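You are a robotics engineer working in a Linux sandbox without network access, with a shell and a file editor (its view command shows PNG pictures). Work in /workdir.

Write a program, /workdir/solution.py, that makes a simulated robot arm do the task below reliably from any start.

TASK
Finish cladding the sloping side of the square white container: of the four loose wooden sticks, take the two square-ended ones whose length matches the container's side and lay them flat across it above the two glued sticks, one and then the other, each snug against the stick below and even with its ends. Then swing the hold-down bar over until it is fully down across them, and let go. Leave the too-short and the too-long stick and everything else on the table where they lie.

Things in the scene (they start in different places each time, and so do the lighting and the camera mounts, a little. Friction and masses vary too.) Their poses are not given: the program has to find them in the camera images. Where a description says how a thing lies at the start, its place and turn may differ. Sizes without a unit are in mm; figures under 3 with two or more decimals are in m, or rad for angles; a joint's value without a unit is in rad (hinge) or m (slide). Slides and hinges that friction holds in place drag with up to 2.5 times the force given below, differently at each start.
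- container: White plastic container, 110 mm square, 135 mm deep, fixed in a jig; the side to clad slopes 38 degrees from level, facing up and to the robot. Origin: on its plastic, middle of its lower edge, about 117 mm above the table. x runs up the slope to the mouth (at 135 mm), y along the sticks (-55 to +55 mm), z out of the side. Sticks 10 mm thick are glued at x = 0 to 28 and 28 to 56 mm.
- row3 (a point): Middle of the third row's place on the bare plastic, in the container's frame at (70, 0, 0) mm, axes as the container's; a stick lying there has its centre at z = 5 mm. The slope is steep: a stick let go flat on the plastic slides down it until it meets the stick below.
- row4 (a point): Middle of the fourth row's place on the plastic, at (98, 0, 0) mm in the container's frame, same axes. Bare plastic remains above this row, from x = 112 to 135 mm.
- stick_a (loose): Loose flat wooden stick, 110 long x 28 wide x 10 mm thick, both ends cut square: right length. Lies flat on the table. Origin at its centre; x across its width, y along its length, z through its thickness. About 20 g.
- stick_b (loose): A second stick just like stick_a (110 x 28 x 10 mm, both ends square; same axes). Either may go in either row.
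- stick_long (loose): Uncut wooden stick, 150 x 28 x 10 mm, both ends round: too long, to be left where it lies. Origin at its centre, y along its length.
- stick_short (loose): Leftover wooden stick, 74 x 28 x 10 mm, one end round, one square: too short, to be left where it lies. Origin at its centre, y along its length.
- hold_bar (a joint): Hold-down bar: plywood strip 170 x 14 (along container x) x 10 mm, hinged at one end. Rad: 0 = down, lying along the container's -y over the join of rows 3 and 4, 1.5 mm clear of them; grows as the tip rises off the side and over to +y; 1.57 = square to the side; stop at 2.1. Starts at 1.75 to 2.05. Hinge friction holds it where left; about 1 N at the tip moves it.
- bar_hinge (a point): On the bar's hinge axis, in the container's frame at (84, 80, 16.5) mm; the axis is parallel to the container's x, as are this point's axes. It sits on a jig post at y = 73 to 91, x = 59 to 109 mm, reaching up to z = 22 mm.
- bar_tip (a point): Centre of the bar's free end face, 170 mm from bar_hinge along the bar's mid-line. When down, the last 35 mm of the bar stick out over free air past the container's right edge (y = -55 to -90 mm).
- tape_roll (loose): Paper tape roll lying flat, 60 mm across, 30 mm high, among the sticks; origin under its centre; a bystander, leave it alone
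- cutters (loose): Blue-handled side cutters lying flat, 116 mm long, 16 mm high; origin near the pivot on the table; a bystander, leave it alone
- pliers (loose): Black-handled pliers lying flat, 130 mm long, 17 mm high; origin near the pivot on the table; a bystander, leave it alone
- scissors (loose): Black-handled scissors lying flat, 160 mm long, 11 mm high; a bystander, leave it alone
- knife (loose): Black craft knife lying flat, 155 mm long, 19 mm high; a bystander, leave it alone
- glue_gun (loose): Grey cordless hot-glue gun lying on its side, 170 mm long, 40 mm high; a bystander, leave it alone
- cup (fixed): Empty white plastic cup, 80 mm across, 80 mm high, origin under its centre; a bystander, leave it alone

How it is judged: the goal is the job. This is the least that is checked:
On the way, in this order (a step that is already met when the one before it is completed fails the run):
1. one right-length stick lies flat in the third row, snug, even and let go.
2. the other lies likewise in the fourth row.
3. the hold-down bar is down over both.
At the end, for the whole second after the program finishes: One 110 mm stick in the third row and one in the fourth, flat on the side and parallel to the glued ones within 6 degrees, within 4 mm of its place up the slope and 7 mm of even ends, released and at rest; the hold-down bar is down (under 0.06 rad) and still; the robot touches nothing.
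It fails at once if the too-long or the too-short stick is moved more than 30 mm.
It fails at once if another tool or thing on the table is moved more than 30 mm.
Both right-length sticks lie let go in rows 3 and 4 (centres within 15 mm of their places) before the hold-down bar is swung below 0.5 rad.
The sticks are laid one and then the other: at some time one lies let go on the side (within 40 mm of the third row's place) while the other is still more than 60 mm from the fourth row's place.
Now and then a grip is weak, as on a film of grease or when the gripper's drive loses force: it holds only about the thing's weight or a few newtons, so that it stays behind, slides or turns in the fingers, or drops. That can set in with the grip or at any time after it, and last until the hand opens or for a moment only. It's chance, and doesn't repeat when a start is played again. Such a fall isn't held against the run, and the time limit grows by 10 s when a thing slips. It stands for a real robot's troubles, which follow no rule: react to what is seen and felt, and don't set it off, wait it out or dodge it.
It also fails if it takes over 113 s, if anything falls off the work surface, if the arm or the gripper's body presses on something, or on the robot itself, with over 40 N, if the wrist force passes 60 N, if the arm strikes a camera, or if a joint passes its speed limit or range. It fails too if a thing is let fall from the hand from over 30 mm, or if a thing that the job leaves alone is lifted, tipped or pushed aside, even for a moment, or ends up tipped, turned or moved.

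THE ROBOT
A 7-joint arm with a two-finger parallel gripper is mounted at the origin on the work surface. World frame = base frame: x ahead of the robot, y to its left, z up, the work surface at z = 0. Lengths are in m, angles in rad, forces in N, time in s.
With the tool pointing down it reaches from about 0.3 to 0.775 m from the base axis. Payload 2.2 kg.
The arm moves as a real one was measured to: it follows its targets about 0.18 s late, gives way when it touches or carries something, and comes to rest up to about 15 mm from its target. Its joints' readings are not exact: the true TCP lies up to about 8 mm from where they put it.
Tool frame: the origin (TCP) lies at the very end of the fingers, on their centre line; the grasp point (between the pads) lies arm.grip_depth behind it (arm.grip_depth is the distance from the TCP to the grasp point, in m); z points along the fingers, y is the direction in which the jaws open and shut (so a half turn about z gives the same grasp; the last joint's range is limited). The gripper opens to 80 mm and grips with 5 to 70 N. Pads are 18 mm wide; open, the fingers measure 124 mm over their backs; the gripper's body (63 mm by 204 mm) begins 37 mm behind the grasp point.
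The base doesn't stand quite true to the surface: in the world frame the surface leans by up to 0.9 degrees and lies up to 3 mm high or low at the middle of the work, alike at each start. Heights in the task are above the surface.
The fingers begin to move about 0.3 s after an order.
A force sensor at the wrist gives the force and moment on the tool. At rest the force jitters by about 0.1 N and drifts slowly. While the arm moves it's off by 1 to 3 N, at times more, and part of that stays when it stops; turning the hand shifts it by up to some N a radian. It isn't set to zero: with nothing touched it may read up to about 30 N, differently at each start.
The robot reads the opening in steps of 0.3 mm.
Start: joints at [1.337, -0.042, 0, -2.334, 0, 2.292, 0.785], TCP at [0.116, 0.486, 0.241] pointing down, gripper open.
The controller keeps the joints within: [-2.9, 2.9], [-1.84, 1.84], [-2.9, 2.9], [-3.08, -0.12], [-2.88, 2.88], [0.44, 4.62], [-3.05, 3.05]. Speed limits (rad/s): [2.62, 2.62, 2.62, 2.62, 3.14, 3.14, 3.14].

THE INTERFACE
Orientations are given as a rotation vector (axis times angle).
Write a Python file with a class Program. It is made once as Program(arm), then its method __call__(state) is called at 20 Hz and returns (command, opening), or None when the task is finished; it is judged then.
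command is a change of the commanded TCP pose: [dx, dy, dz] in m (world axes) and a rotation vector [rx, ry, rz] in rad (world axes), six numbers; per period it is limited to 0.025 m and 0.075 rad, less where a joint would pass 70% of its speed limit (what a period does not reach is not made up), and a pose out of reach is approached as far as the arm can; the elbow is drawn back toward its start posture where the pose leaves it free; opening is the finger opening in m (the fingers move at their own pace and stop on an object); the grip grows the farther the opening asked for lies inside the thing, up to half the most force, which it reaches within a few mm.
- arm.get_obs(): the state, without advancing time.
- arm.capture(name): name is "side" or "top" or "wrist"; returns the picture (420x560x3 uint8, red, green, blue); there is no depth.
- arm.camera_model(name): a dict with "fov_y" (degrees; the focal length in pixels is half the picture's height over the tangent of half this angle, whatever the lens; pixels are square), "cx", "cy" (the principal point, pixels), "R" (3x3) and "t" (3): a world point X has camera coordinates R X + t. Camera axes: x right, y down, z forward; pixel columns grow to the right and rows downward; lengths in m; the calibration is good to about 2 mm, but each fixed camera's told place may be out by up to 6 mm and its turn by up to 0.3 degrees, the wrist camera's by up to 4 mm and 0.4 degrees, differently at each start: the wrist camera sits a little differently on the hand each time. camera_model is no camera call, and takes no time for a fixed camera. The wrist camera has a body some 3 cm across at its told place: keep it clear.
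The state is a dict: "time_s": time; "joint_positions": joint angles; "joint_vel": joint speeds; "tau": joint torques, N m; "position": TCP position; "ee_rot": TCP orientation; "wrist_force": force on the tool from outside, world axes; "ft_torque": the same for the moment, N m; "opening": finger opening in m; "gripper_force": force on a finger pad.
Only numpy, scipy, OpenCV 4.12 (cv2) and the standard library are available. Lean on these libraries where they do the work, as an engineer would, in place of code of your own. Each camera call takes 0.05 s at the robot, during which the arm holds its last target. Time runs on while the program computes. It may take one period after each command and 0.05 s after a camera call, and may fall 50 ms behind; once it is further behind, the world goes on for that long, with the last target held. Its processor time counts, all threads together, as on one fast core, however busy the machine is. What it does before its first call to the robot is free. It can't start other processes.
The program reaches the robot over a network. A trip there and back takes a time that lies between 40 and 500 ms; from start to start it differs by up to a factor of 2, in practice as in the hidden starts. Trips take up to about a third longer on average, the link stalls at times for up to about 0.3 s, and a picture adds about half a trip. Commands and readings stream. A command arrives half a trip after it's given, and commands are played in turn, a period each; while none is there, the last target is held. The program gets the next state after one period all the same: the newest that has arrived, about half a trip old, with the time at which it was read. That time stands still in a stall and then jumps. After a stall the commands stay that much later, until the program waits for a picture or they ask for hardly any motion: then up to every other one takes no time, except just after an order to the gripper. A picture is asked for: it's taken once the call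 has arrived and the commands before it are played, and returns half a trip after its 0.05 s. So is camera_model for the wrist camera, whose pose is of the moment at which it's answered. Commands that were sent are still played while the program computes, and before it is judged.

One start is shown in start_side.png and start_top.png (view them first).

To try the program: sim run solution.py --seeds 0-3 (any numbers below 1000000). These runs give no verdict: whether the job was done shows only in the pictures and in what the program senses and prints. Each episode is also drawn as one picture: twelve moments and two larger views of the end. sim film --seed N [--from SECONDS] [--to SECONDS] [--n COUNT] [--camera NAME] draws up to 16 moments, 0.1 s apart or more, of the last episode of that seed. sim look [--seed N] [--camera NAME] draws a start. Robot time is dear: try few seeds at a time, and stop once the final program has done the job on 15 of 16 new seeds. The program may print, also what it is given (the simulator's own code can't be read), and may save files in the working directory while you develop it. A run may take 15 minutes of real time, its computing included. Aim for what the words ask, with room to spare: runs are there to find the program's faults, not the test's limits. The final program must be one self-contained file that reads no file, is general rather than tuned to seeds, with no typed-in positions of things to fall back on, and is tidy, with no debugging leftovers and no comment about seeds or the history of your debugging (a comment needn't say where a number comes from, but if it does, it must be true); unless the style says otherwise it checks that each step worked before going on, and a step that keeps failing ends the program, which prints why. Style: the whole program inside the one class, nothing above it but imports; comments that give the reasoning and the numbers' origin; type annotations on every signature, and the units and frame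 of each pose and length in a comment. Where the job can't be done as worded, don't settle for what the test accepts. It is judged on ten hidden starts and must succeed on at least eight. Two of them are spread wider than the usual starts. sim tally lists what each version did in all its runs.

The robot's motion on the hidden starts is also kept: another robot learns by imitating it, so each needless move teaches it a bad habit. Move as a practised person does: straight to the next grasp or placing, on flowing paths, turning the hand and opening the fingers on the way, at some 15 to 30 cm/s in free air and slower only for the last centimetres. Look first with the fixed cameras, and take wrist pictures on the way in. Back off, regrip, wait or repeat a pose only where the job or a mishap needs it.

View /workdir/start_side.png

View /workdir/start_top.png

```bash
cd /workdir; ls -la; sim --help; sim run --help; sim look --help; sim film --help; nproc; python3 -c "import cv2,scipy,numpy,sys;print(sys.version,scipy.__version__,numpy.__version__)"; pip list 2>/dev/null
```

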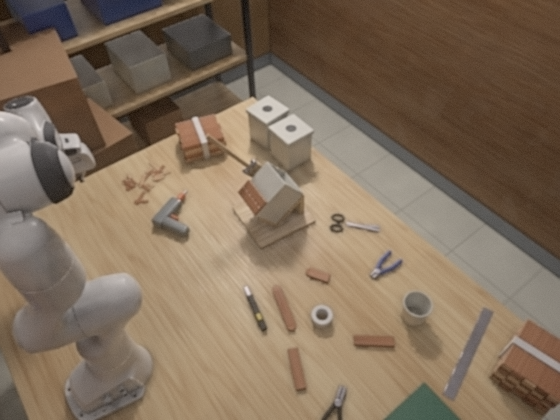

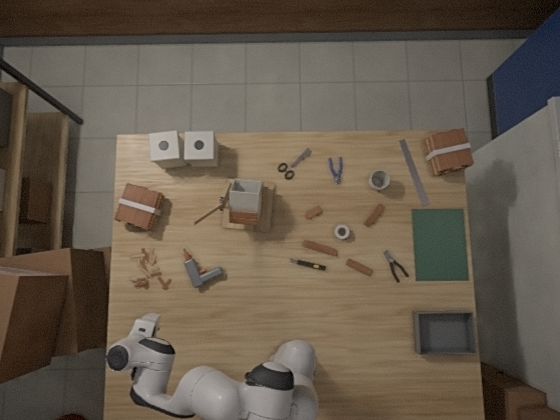

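```text
total 636
drwxr-xr-x  3 agent agent   4096 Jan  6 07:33 .
drwxr-xr-x 23 root  root    4096 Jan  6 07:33 ..
drwxr-xr-x  2 agent agent   4096 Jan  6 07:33 pics
-rw-r--r--  1 agent agent 318648 Jan  1  1970 start_side.png
-rw-r--r--  1 agent agent 316885 Jan  1  1970 start_top.png
usage: sim [-h] {run,look,film,tally} ...

positional arguments:
  {run,look,film,tally}

options:
  -h, --help            show this help message and exit
usage: sim run [-h] [--seeds SEEDS] [--film] program

positional arguments:
  program

options:
  -h, --help     show this help message and exit
  --seeds SEEDS
  --film
usage: sim look [-h] [--seed SEED] [--camera CAMERA]

options:
  -h, --help       show this help message and exit
  --seed SEED
  --camera CAMERA
usage: sim film [-h] [--seed SEED] [--from START] [--to STOP] [--n N]
                [--camera CAMERA]

options:
  -h, --help       show this help message and exit
  --seed SEED
  --from START
  --to STOP
  --n N
  --camera CAMERA
4
3.13.15 (main, Aug  5 2026, 12:25:43) [GCC 15.3.0] 1.16.1 2.3.5
```

```bash
cd /workdir; mkdir -p dev; cat > dev/grab.py <<'E'
import numpy as np, cv2, pickle, time
class Program:
    def __init__(s, arm):
        s.arm=arm
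        print([a for a in dir(arm) if not a.startswith('_')], arm.grip_depth)
    def __call__(s, st):
        d={}
        print(st)
        for n in ['top','side','wrist']:
            d[n]=(s.arm.capture(n), s.arm.camera_model(n)); print(n,d[n][1], s.arm.get_obs()['time_s'])
        d['st']=st
        pickle.dump(d,open('/workdir/dev/g_%d.pkl'%(time.time()*1000),'wb'))
        return None
E
sim run dev/grab.py --seeds 0-1; ls pics dev; sim look --seed 2; sim look --seed 3 --camera top;  ls pics
python3 -c "
import cv2
a=cv2.imread('start_top.png')[110:330,130:450];b=cv2.imread('start_side.png')[110:420,140:460]
cv2.imwrite('dev/a.png',cv2.resize(a,None,fx=4,fy=4,interpolation=cv2.INTER_CUBIC));cv2.imwrite('dev/b.png',cv2.resize(b,None,fx=4,fy=4,interpolation=cv2.INTER_CUBIC))"
```

View /workdir/dev/a.png

View /workdir/dev/b.png

```text
seed 0: ran (2.44 s)
  peaks (forces smoothed over 0.04 s; joint_speed as a share of its limit): {'wrist_N': 0.04, 'joint_speed': 0.0}
  printed:
    ['PlanningError', 'camera_model', 'capture', 'get_obs', 'grip_depth'] 0.0088
    {'time_s': 0.0, 'joint_positions': array([ 1.33689476e+00, -3.82798872e-02,  1.10259451e-04, -2.33395107e+00,
            4.86246657e-09,  2.29246999e+00,  7.85410151e-01]), 'joint_vel': array([-6.05344523e-04, -1.96032253e-04, -3.20511069e-04,  1.54605993e-04,
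            4.66472911e-04,  1.38519325e-03,  3.86097826e-05]), 'tau': array([  0.31324561, -27.31698362,   0.36371155,  20.96628167,
             0.45976041,   2.35580843,   0.06694922]), 'position': array([0.11578788, 0.48620337, 0.23959525]), 'ee_rot': array([ 2.46381833,  1.94594565, -0.00393943]), 'wrist_force': array([ 2.91239088,  5.3123928 , -8.88006309]), 'ft_torque': array([ 0.14351038, -0.1782151 , -0.06081413]), 'gripper_force': 0.0, 'opening': 0.080388}
    top {'fov_y': 54.78952748353343, 'cx': 285.0349547345441, 'cy': 212.394707967004, 'R': array([[-0.00734248, -0.99996556,  0.00386761],
           [-0.98460254,  0.00655403, -0.1746851 ],
           [ 0.17465373, -0.00509068, -0.98461676]]), 't': array([0.01124978, 0.59335913, 1.59010089])} 0.225
    side {'fov_y': 49.33076894171128, 'cx': 281.9992541171562, 'cy': 211.6771657533466, 'R': array([[ 0.78952778, -0.6134896 ,  0.0166252 ],
           [-0.46451975, -0.61507683, -0.6371043 ],
           [ 0.40108264,  0.49528881, -0.77059828]]), 't': array([-0.44723665,  0.38931874,  1.19802119])} 0.525
    wrist {'fov_y': 65.1153662517609, 'cx': 274.0437192560448, 'cy': 206.34805088460186, 'R': array([[ 9.72574532e-01, -2.32589980e-01, -8.24717083e-04],
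           [-2.15586320e-01, -9.02793290e-01,  3.72138165e-01],
           [-8.73001574e-02, -3.61754304e-01, -9.28176980e-01]]), 't': array([0.025248  , 0.41531928, 0.52470948])} 1.0417
seed 1: ran (2.21 s)
  peaks (forces smoothed over 0.04 s; joint_speed as a share of its limit): {'wrist_N': 0.04, 'joint_speed': 0.0}
  printed:
    ['PlanningError', 'camera_model', 'capture', 'get_obs', 'grip_depth'] 0.0088
    {'time_s': 0.0, 'joint_positions': array([ 1.33690134e+00, -3.82738554e-02,  1.01080670e-04, -2.33395762e+00,
            1.86411499e-06,  2.29248740e+00,  7.85397142e-01]), 'joint_vel': array([-5.13151915e-04,  3.81039643e-05,  8.82320570e-04,  7.00012945e-04,
            5.45611667e-04,  9.06641636e-04,  2.19231907e-04]), 'tau': array([  0.3206807 , -27.26165954,   0.39030786,  21.03213881,
             0.50904241,   2.37705676,   0.066083  ]), 'position': array([0.11578904, 0.48620367, 0.23959094]), 'ee_rot': array([ 2.46381284,  1.94595969, -0.00393522]), 'wrist_force': array([ 0.71230342, -5.2678188 , -2.29533121]), 'ft_torque': array([-0.05940388,  0.00956525, -0.05201748]), 'gripper_force': 0.0, 'opening': 0.080388}
    top {'fov_y': 54.78952748353343, 'cx': 285.0349547345441, 'cy': 212.394707967004, 'R': array([[-0.01986184, -0.99979992, -0.0023743 ],
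           [-0.98329761,  0.01996362, -0.18090677],
           [ 0.18091797, -0.00125849, -0.98349738]]), 't': array([0.03583625, 0.58920177, 1.60993382])} 0.1833
    side {'fov_y': 49.33076894171128, 'cx': 281.9992541171562, 'cy': 211.6771657533466, 'R': array([[ 0.77226529, -0.63527988, -0.0050794 ],
           [-0.49581084, -0.59768507, -0.63003505],
           [ 0.39721271,  0.48907262, -0.77655008]]), 't': array([-0.42473664,  0.41091933,  1.20571214])} 0.4417
    wrist {'fov_y': 65.1153662517609, 'cx': 274.0437192560448, 'cy': 206.34805088460186, 'R': array([[ 9.72574500e-01, -2.32590117e-01, -8.24725684e-04],
           [-2.15586446e-01, -9.02793269e-01,  3.72138143e-01],
           [-8.73002111e-02, -3.61754269e-01, -9.28176989e-01]]), 't': array([0.02524428, 0.41531874, 0.52471005])} 0.8417
2 run
dev:
g_1799220846709.pkl
g_1799220846858.pkl
grab.py

pics:
picture: /workdir/pics/look_1.png
picture: /workdir/pics/look_2.png
look_1.png
look_2.png
```

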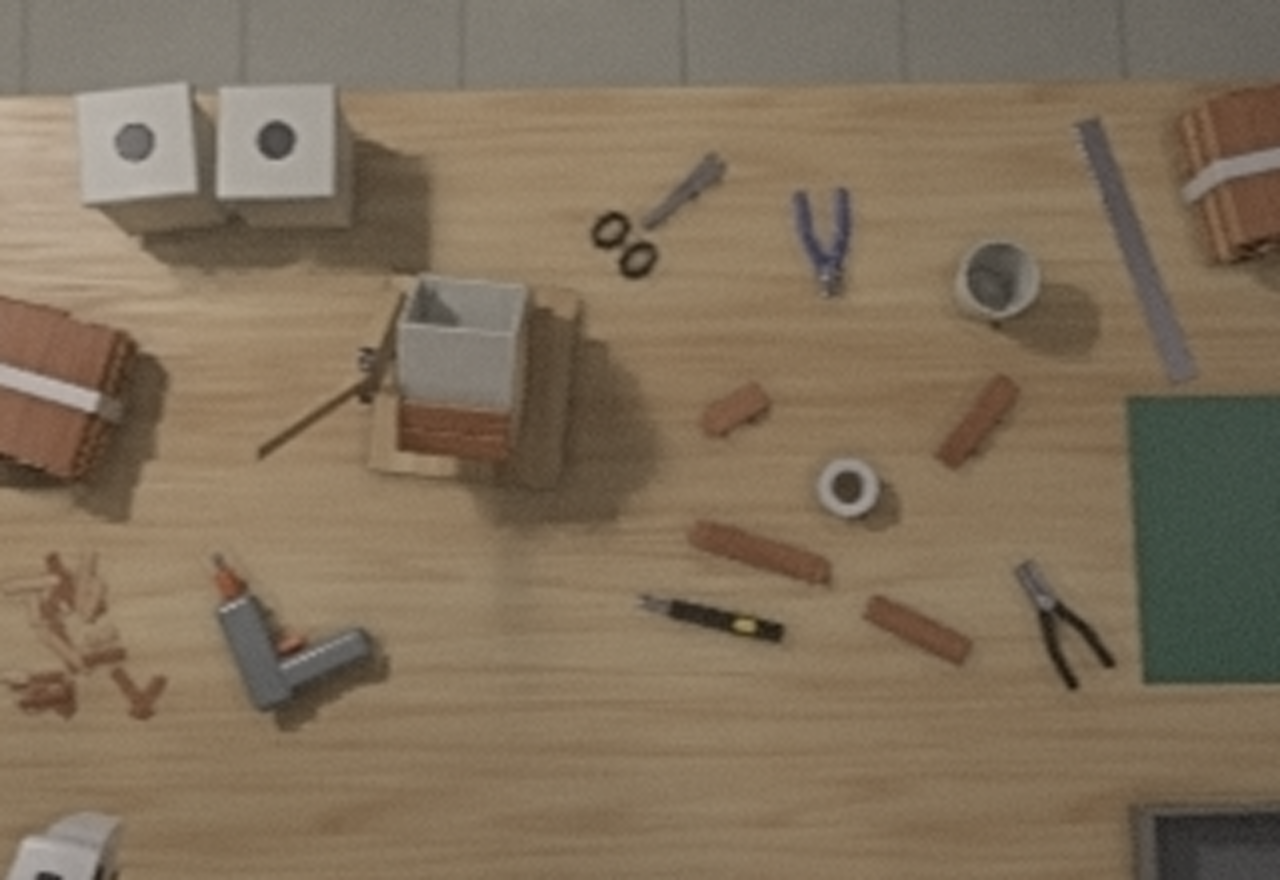

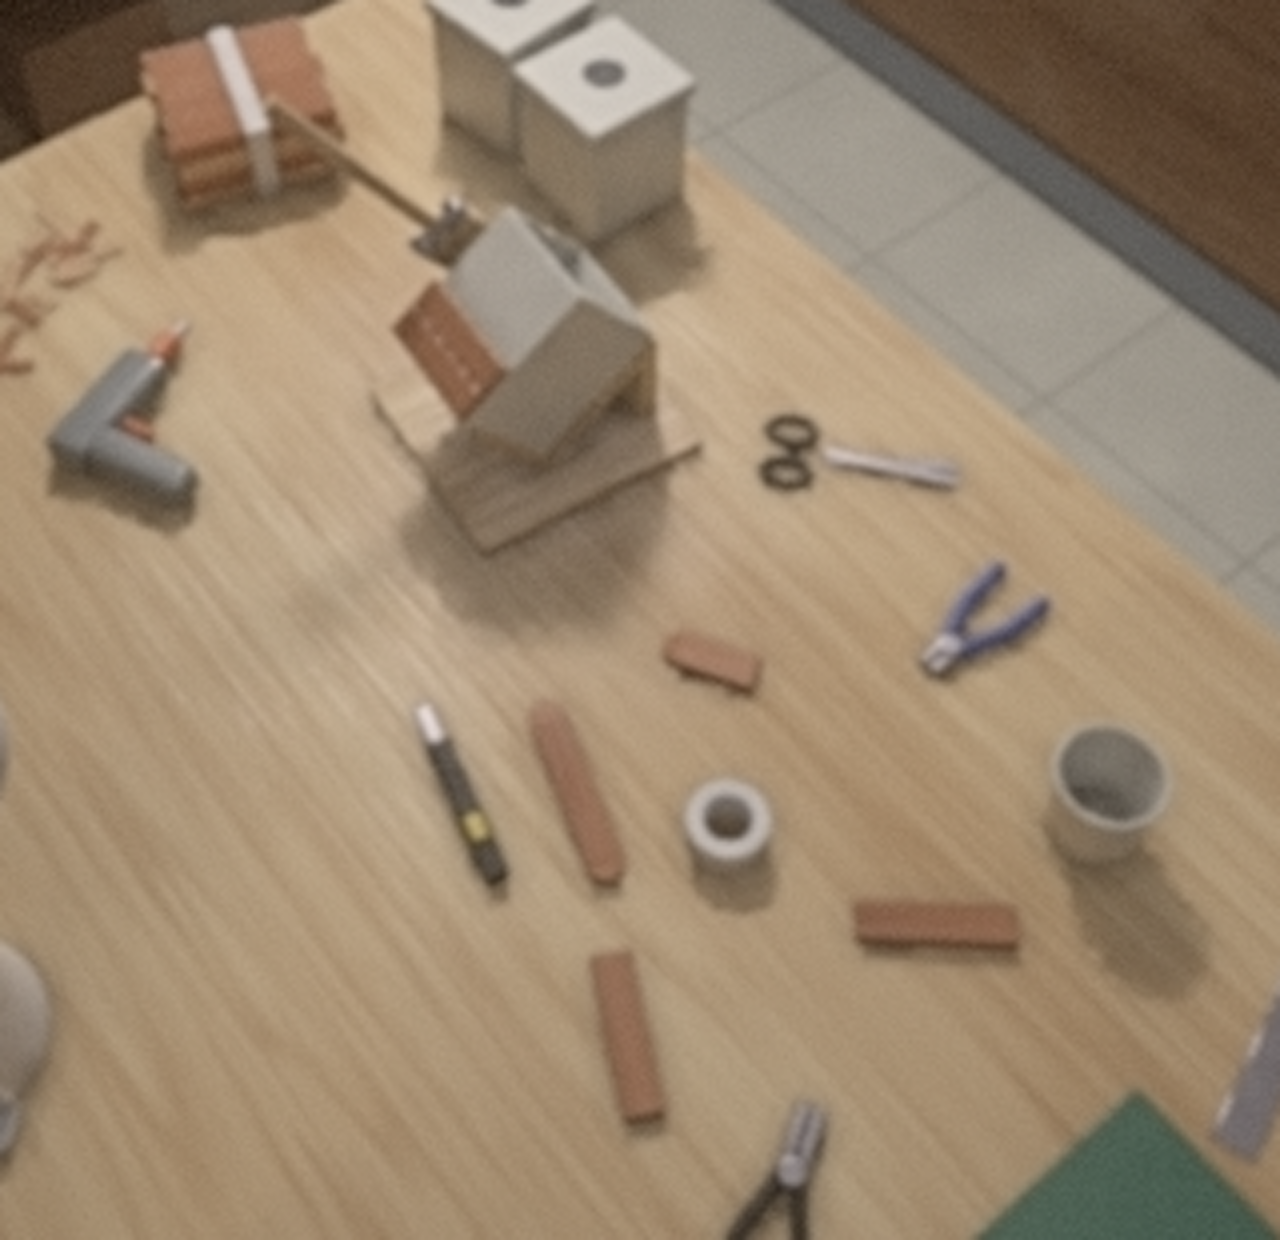

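```bash
cd /workdir; for s in 2 3 4 5 6 7 8 9 10 11 12 13; do for c in top side; do f=$(sim look --seed $s --camera $c | awk '{print $2}'); cp $f dev/l_${s}_$c.png; done; done; f=$(sim look --seed 2 --camera wrist| awk '{print $2}'); cp $f dev/l_2_wrist.png
python3 -c "
import cv2,numpy as np
print(cv2.imread('dev/l_2_top.png').shape)
for c,sl in [('top',np.s_[100:340,90:500]),('side',np.s_[80:420,110:520])]:
  ims=[cv2.imread(f'dev/l_{s}_{c}.png')[sl] for s in range(2,14)]
  cv2.imwrite(f'dev/m_{c}.png',np.vstack([np.hstack(ims[i:i+4]) for i in (0,4,8)]))
"; sim tally
```

View /workdir/dev/m_top.png

View /workdir/dev/m_side.png

View /workdir/dev/l_2_wrist.png

```text
(420, 560, 3)
version 1, dev/grab.py: 2 runs, on seeds 0-1; peak wrist force 0 N, highest fall 0 mm, largest shift of a thing to be left alone 0 mm
The program as it stands hasn't run.
```

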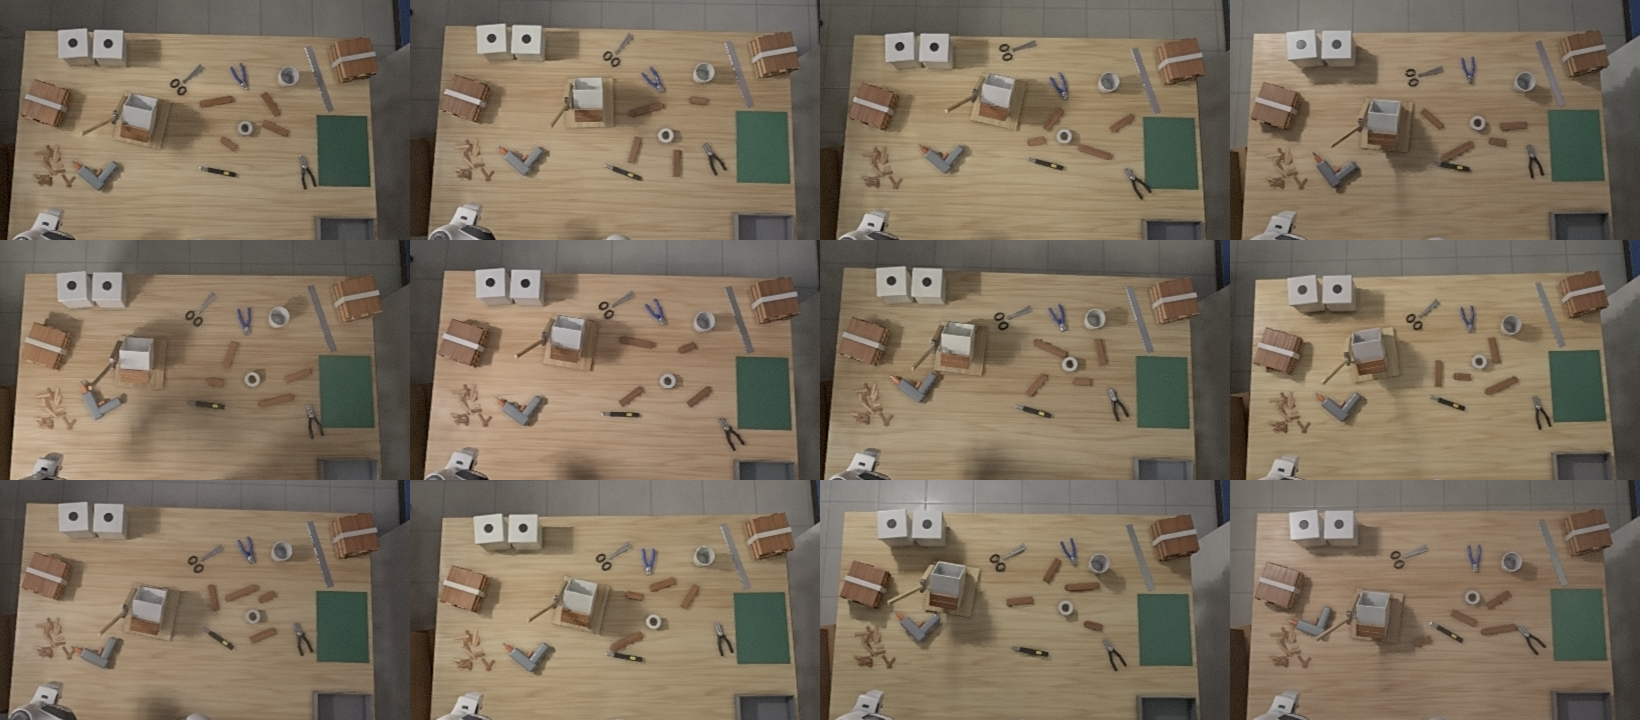

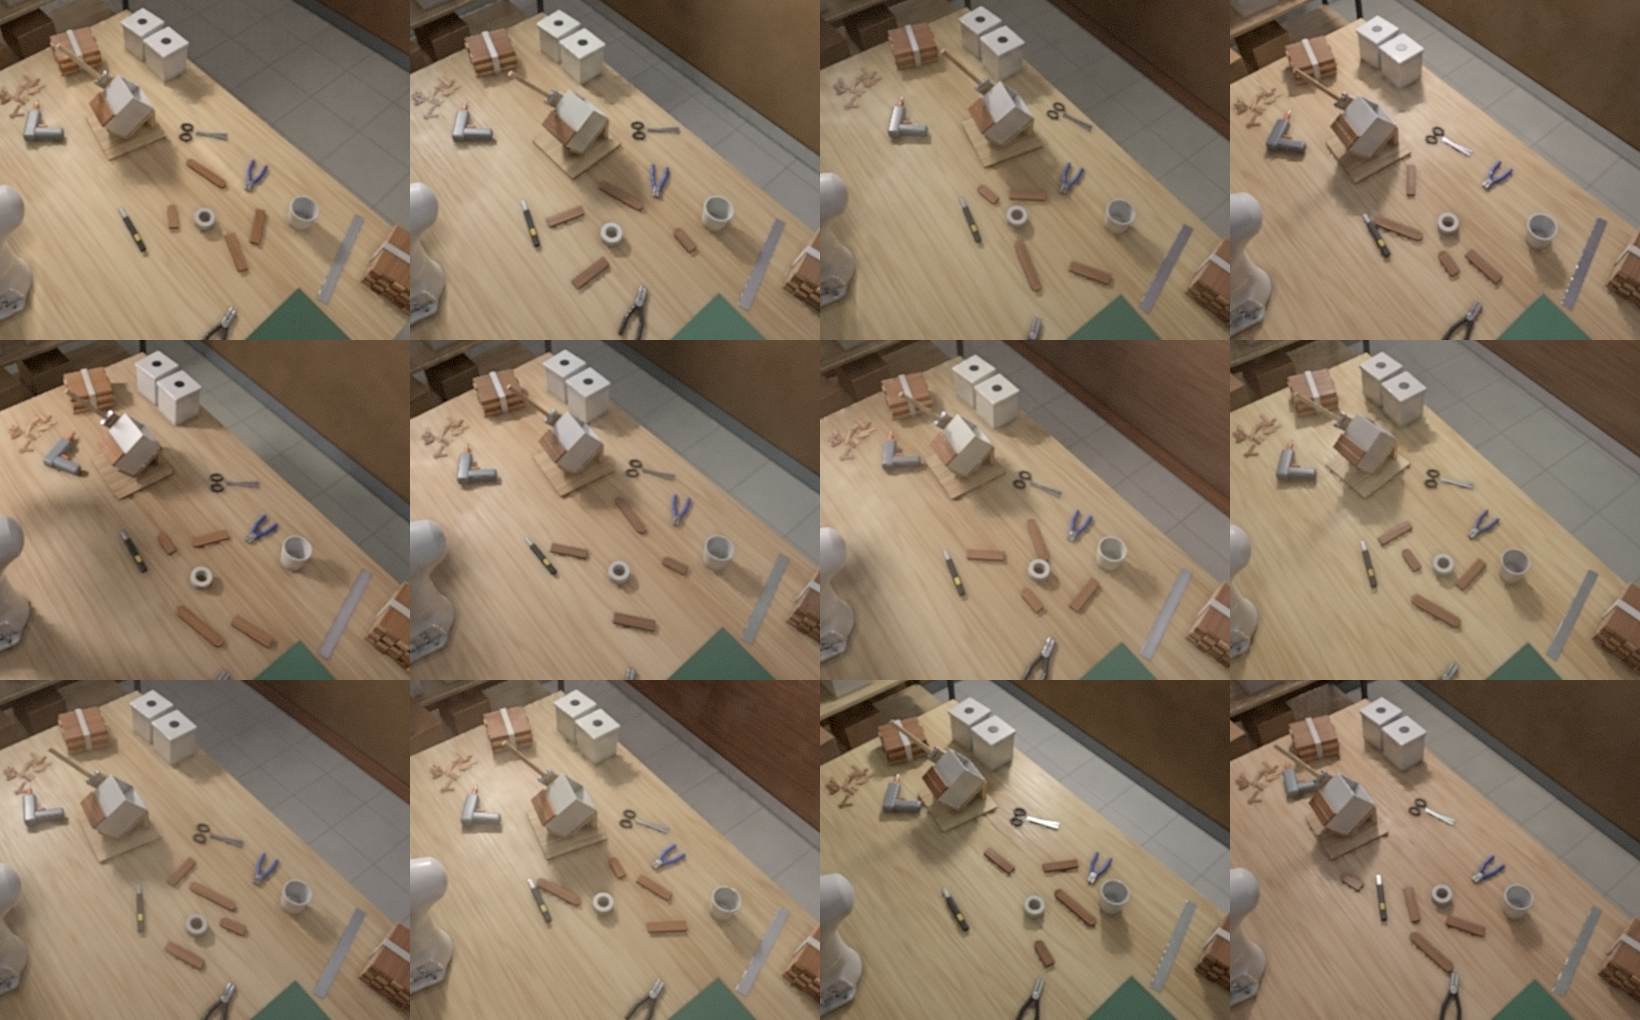

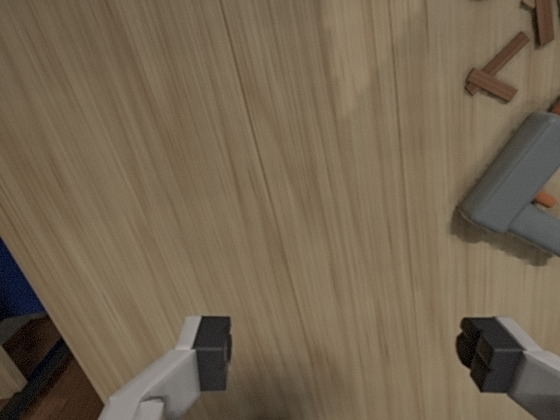

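```bash
cd /workdir; cat > dev/kin.py <<'E'
import numpy as np
from scipy.spatial.transform import Rotation as Ro
DH=[(0,.333,0),(0,0,-np.pi/2),(0,.316,np.pi/2),(.0825,0,np.pi/2),(-.0825,.384,-np.pi/2),(0,0,np.pi/2),(.088,0,np.pi/2)]
def fk(q,all=False):
    T=np.eye(4);Ts=[]
    for (a,d,al),t in zip(DH,q):
        ca,sa,c,s=np.cos(al),np.sin(al),np.cos(t),np.sin(t)
        T=T@np.array([[c,-s,0,a],[s*ca,c*ca,-sa,-d*sa],[s*sa,c*sa,ca,d*ca],[0,0,0,1]]);Ts.append(T)
    return Ts if all else T
E
python3 - <<'E'
import sys;sys.path.insert(0,'dev')
from kin import *
import pickle,glob,cv2
np.set_printoptions(precision=4,suppress=True)
for f in sorted(glob.glob('dev/g_*.pkl')):
    d=pickle.load(open(f,'rb'));st=d['st']
    T=np.eye(4);T[:3,:3]=Ro.from_rotvec(st['ee_rot']).as_matrix();T[:3,3]=st['position']
    print(np.linalg.inv(fk(st['joint_positions']))@T)
    m=d['wrist'][1];C=np.eye(4);C[:3,:3]=m['R'];C[:3,3]=m['t']
    print(np.linalg.inv(T)@np.linalg.inv(C))
    for n in('top','side'): m=d[n][1];print(n,-m['R'].T@m['t'])
ims=[pickle.load(open(f,'rb'))['wrist'][0][...,::-1] for f in sorted(glob.glob('dev/g_*.pkl'))]+[cv2.imread('dev/l_2_wrist.png')]
cv2.imwrite('dev/a.png',cv2.resize(np.vstack([i[290:,90:] for i in ims]),None,fx=3,fy=3,interpolation=cv2.INTER_CUBIC))
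E
```

View /workdir/dev/a.png

```text
[[ 0.7071  0.7071 -0.     -0.    ]
 [-0.7071  0.7071 -0.     -0.    ]
 [-0.      0.      1.      0.2192]
 [ 0.      0.      0.      1.    ]]
[[-0.0009 -0.9294 -0.3692  0.0807]
 [ 1.     -0.0006 -0.0011 -0.0244]
 [ 0.0008 -0.3692  0.9294 -0.0932]
 [ 0.      0.      0.      1.    ]]
top [0.2888 0.0261 1.69  ]
side [ 0.0528 -0.6139  1.193 ]
[[ 0.7071  0.7071 -0.     -0.    ]
 [-0.7071  0.7071 -0.     -0.    ]
 [ 0.      0.      1.      0.2192]
 [ 0.      0.      0.      1.    ]]
[[-0.0009 -0.9294 -0.3692  0.0807]
 [ 1.     -0.0006 -0.0011 -0.0244]
 [ 0.0008 -0.3692  0.9294 -0.0932]
 [ 0.      0.      0.      1.    ]]
top [0.3066 0.0155 1.6692]
side [ 0.0534 -0.6283  1.1787]
```

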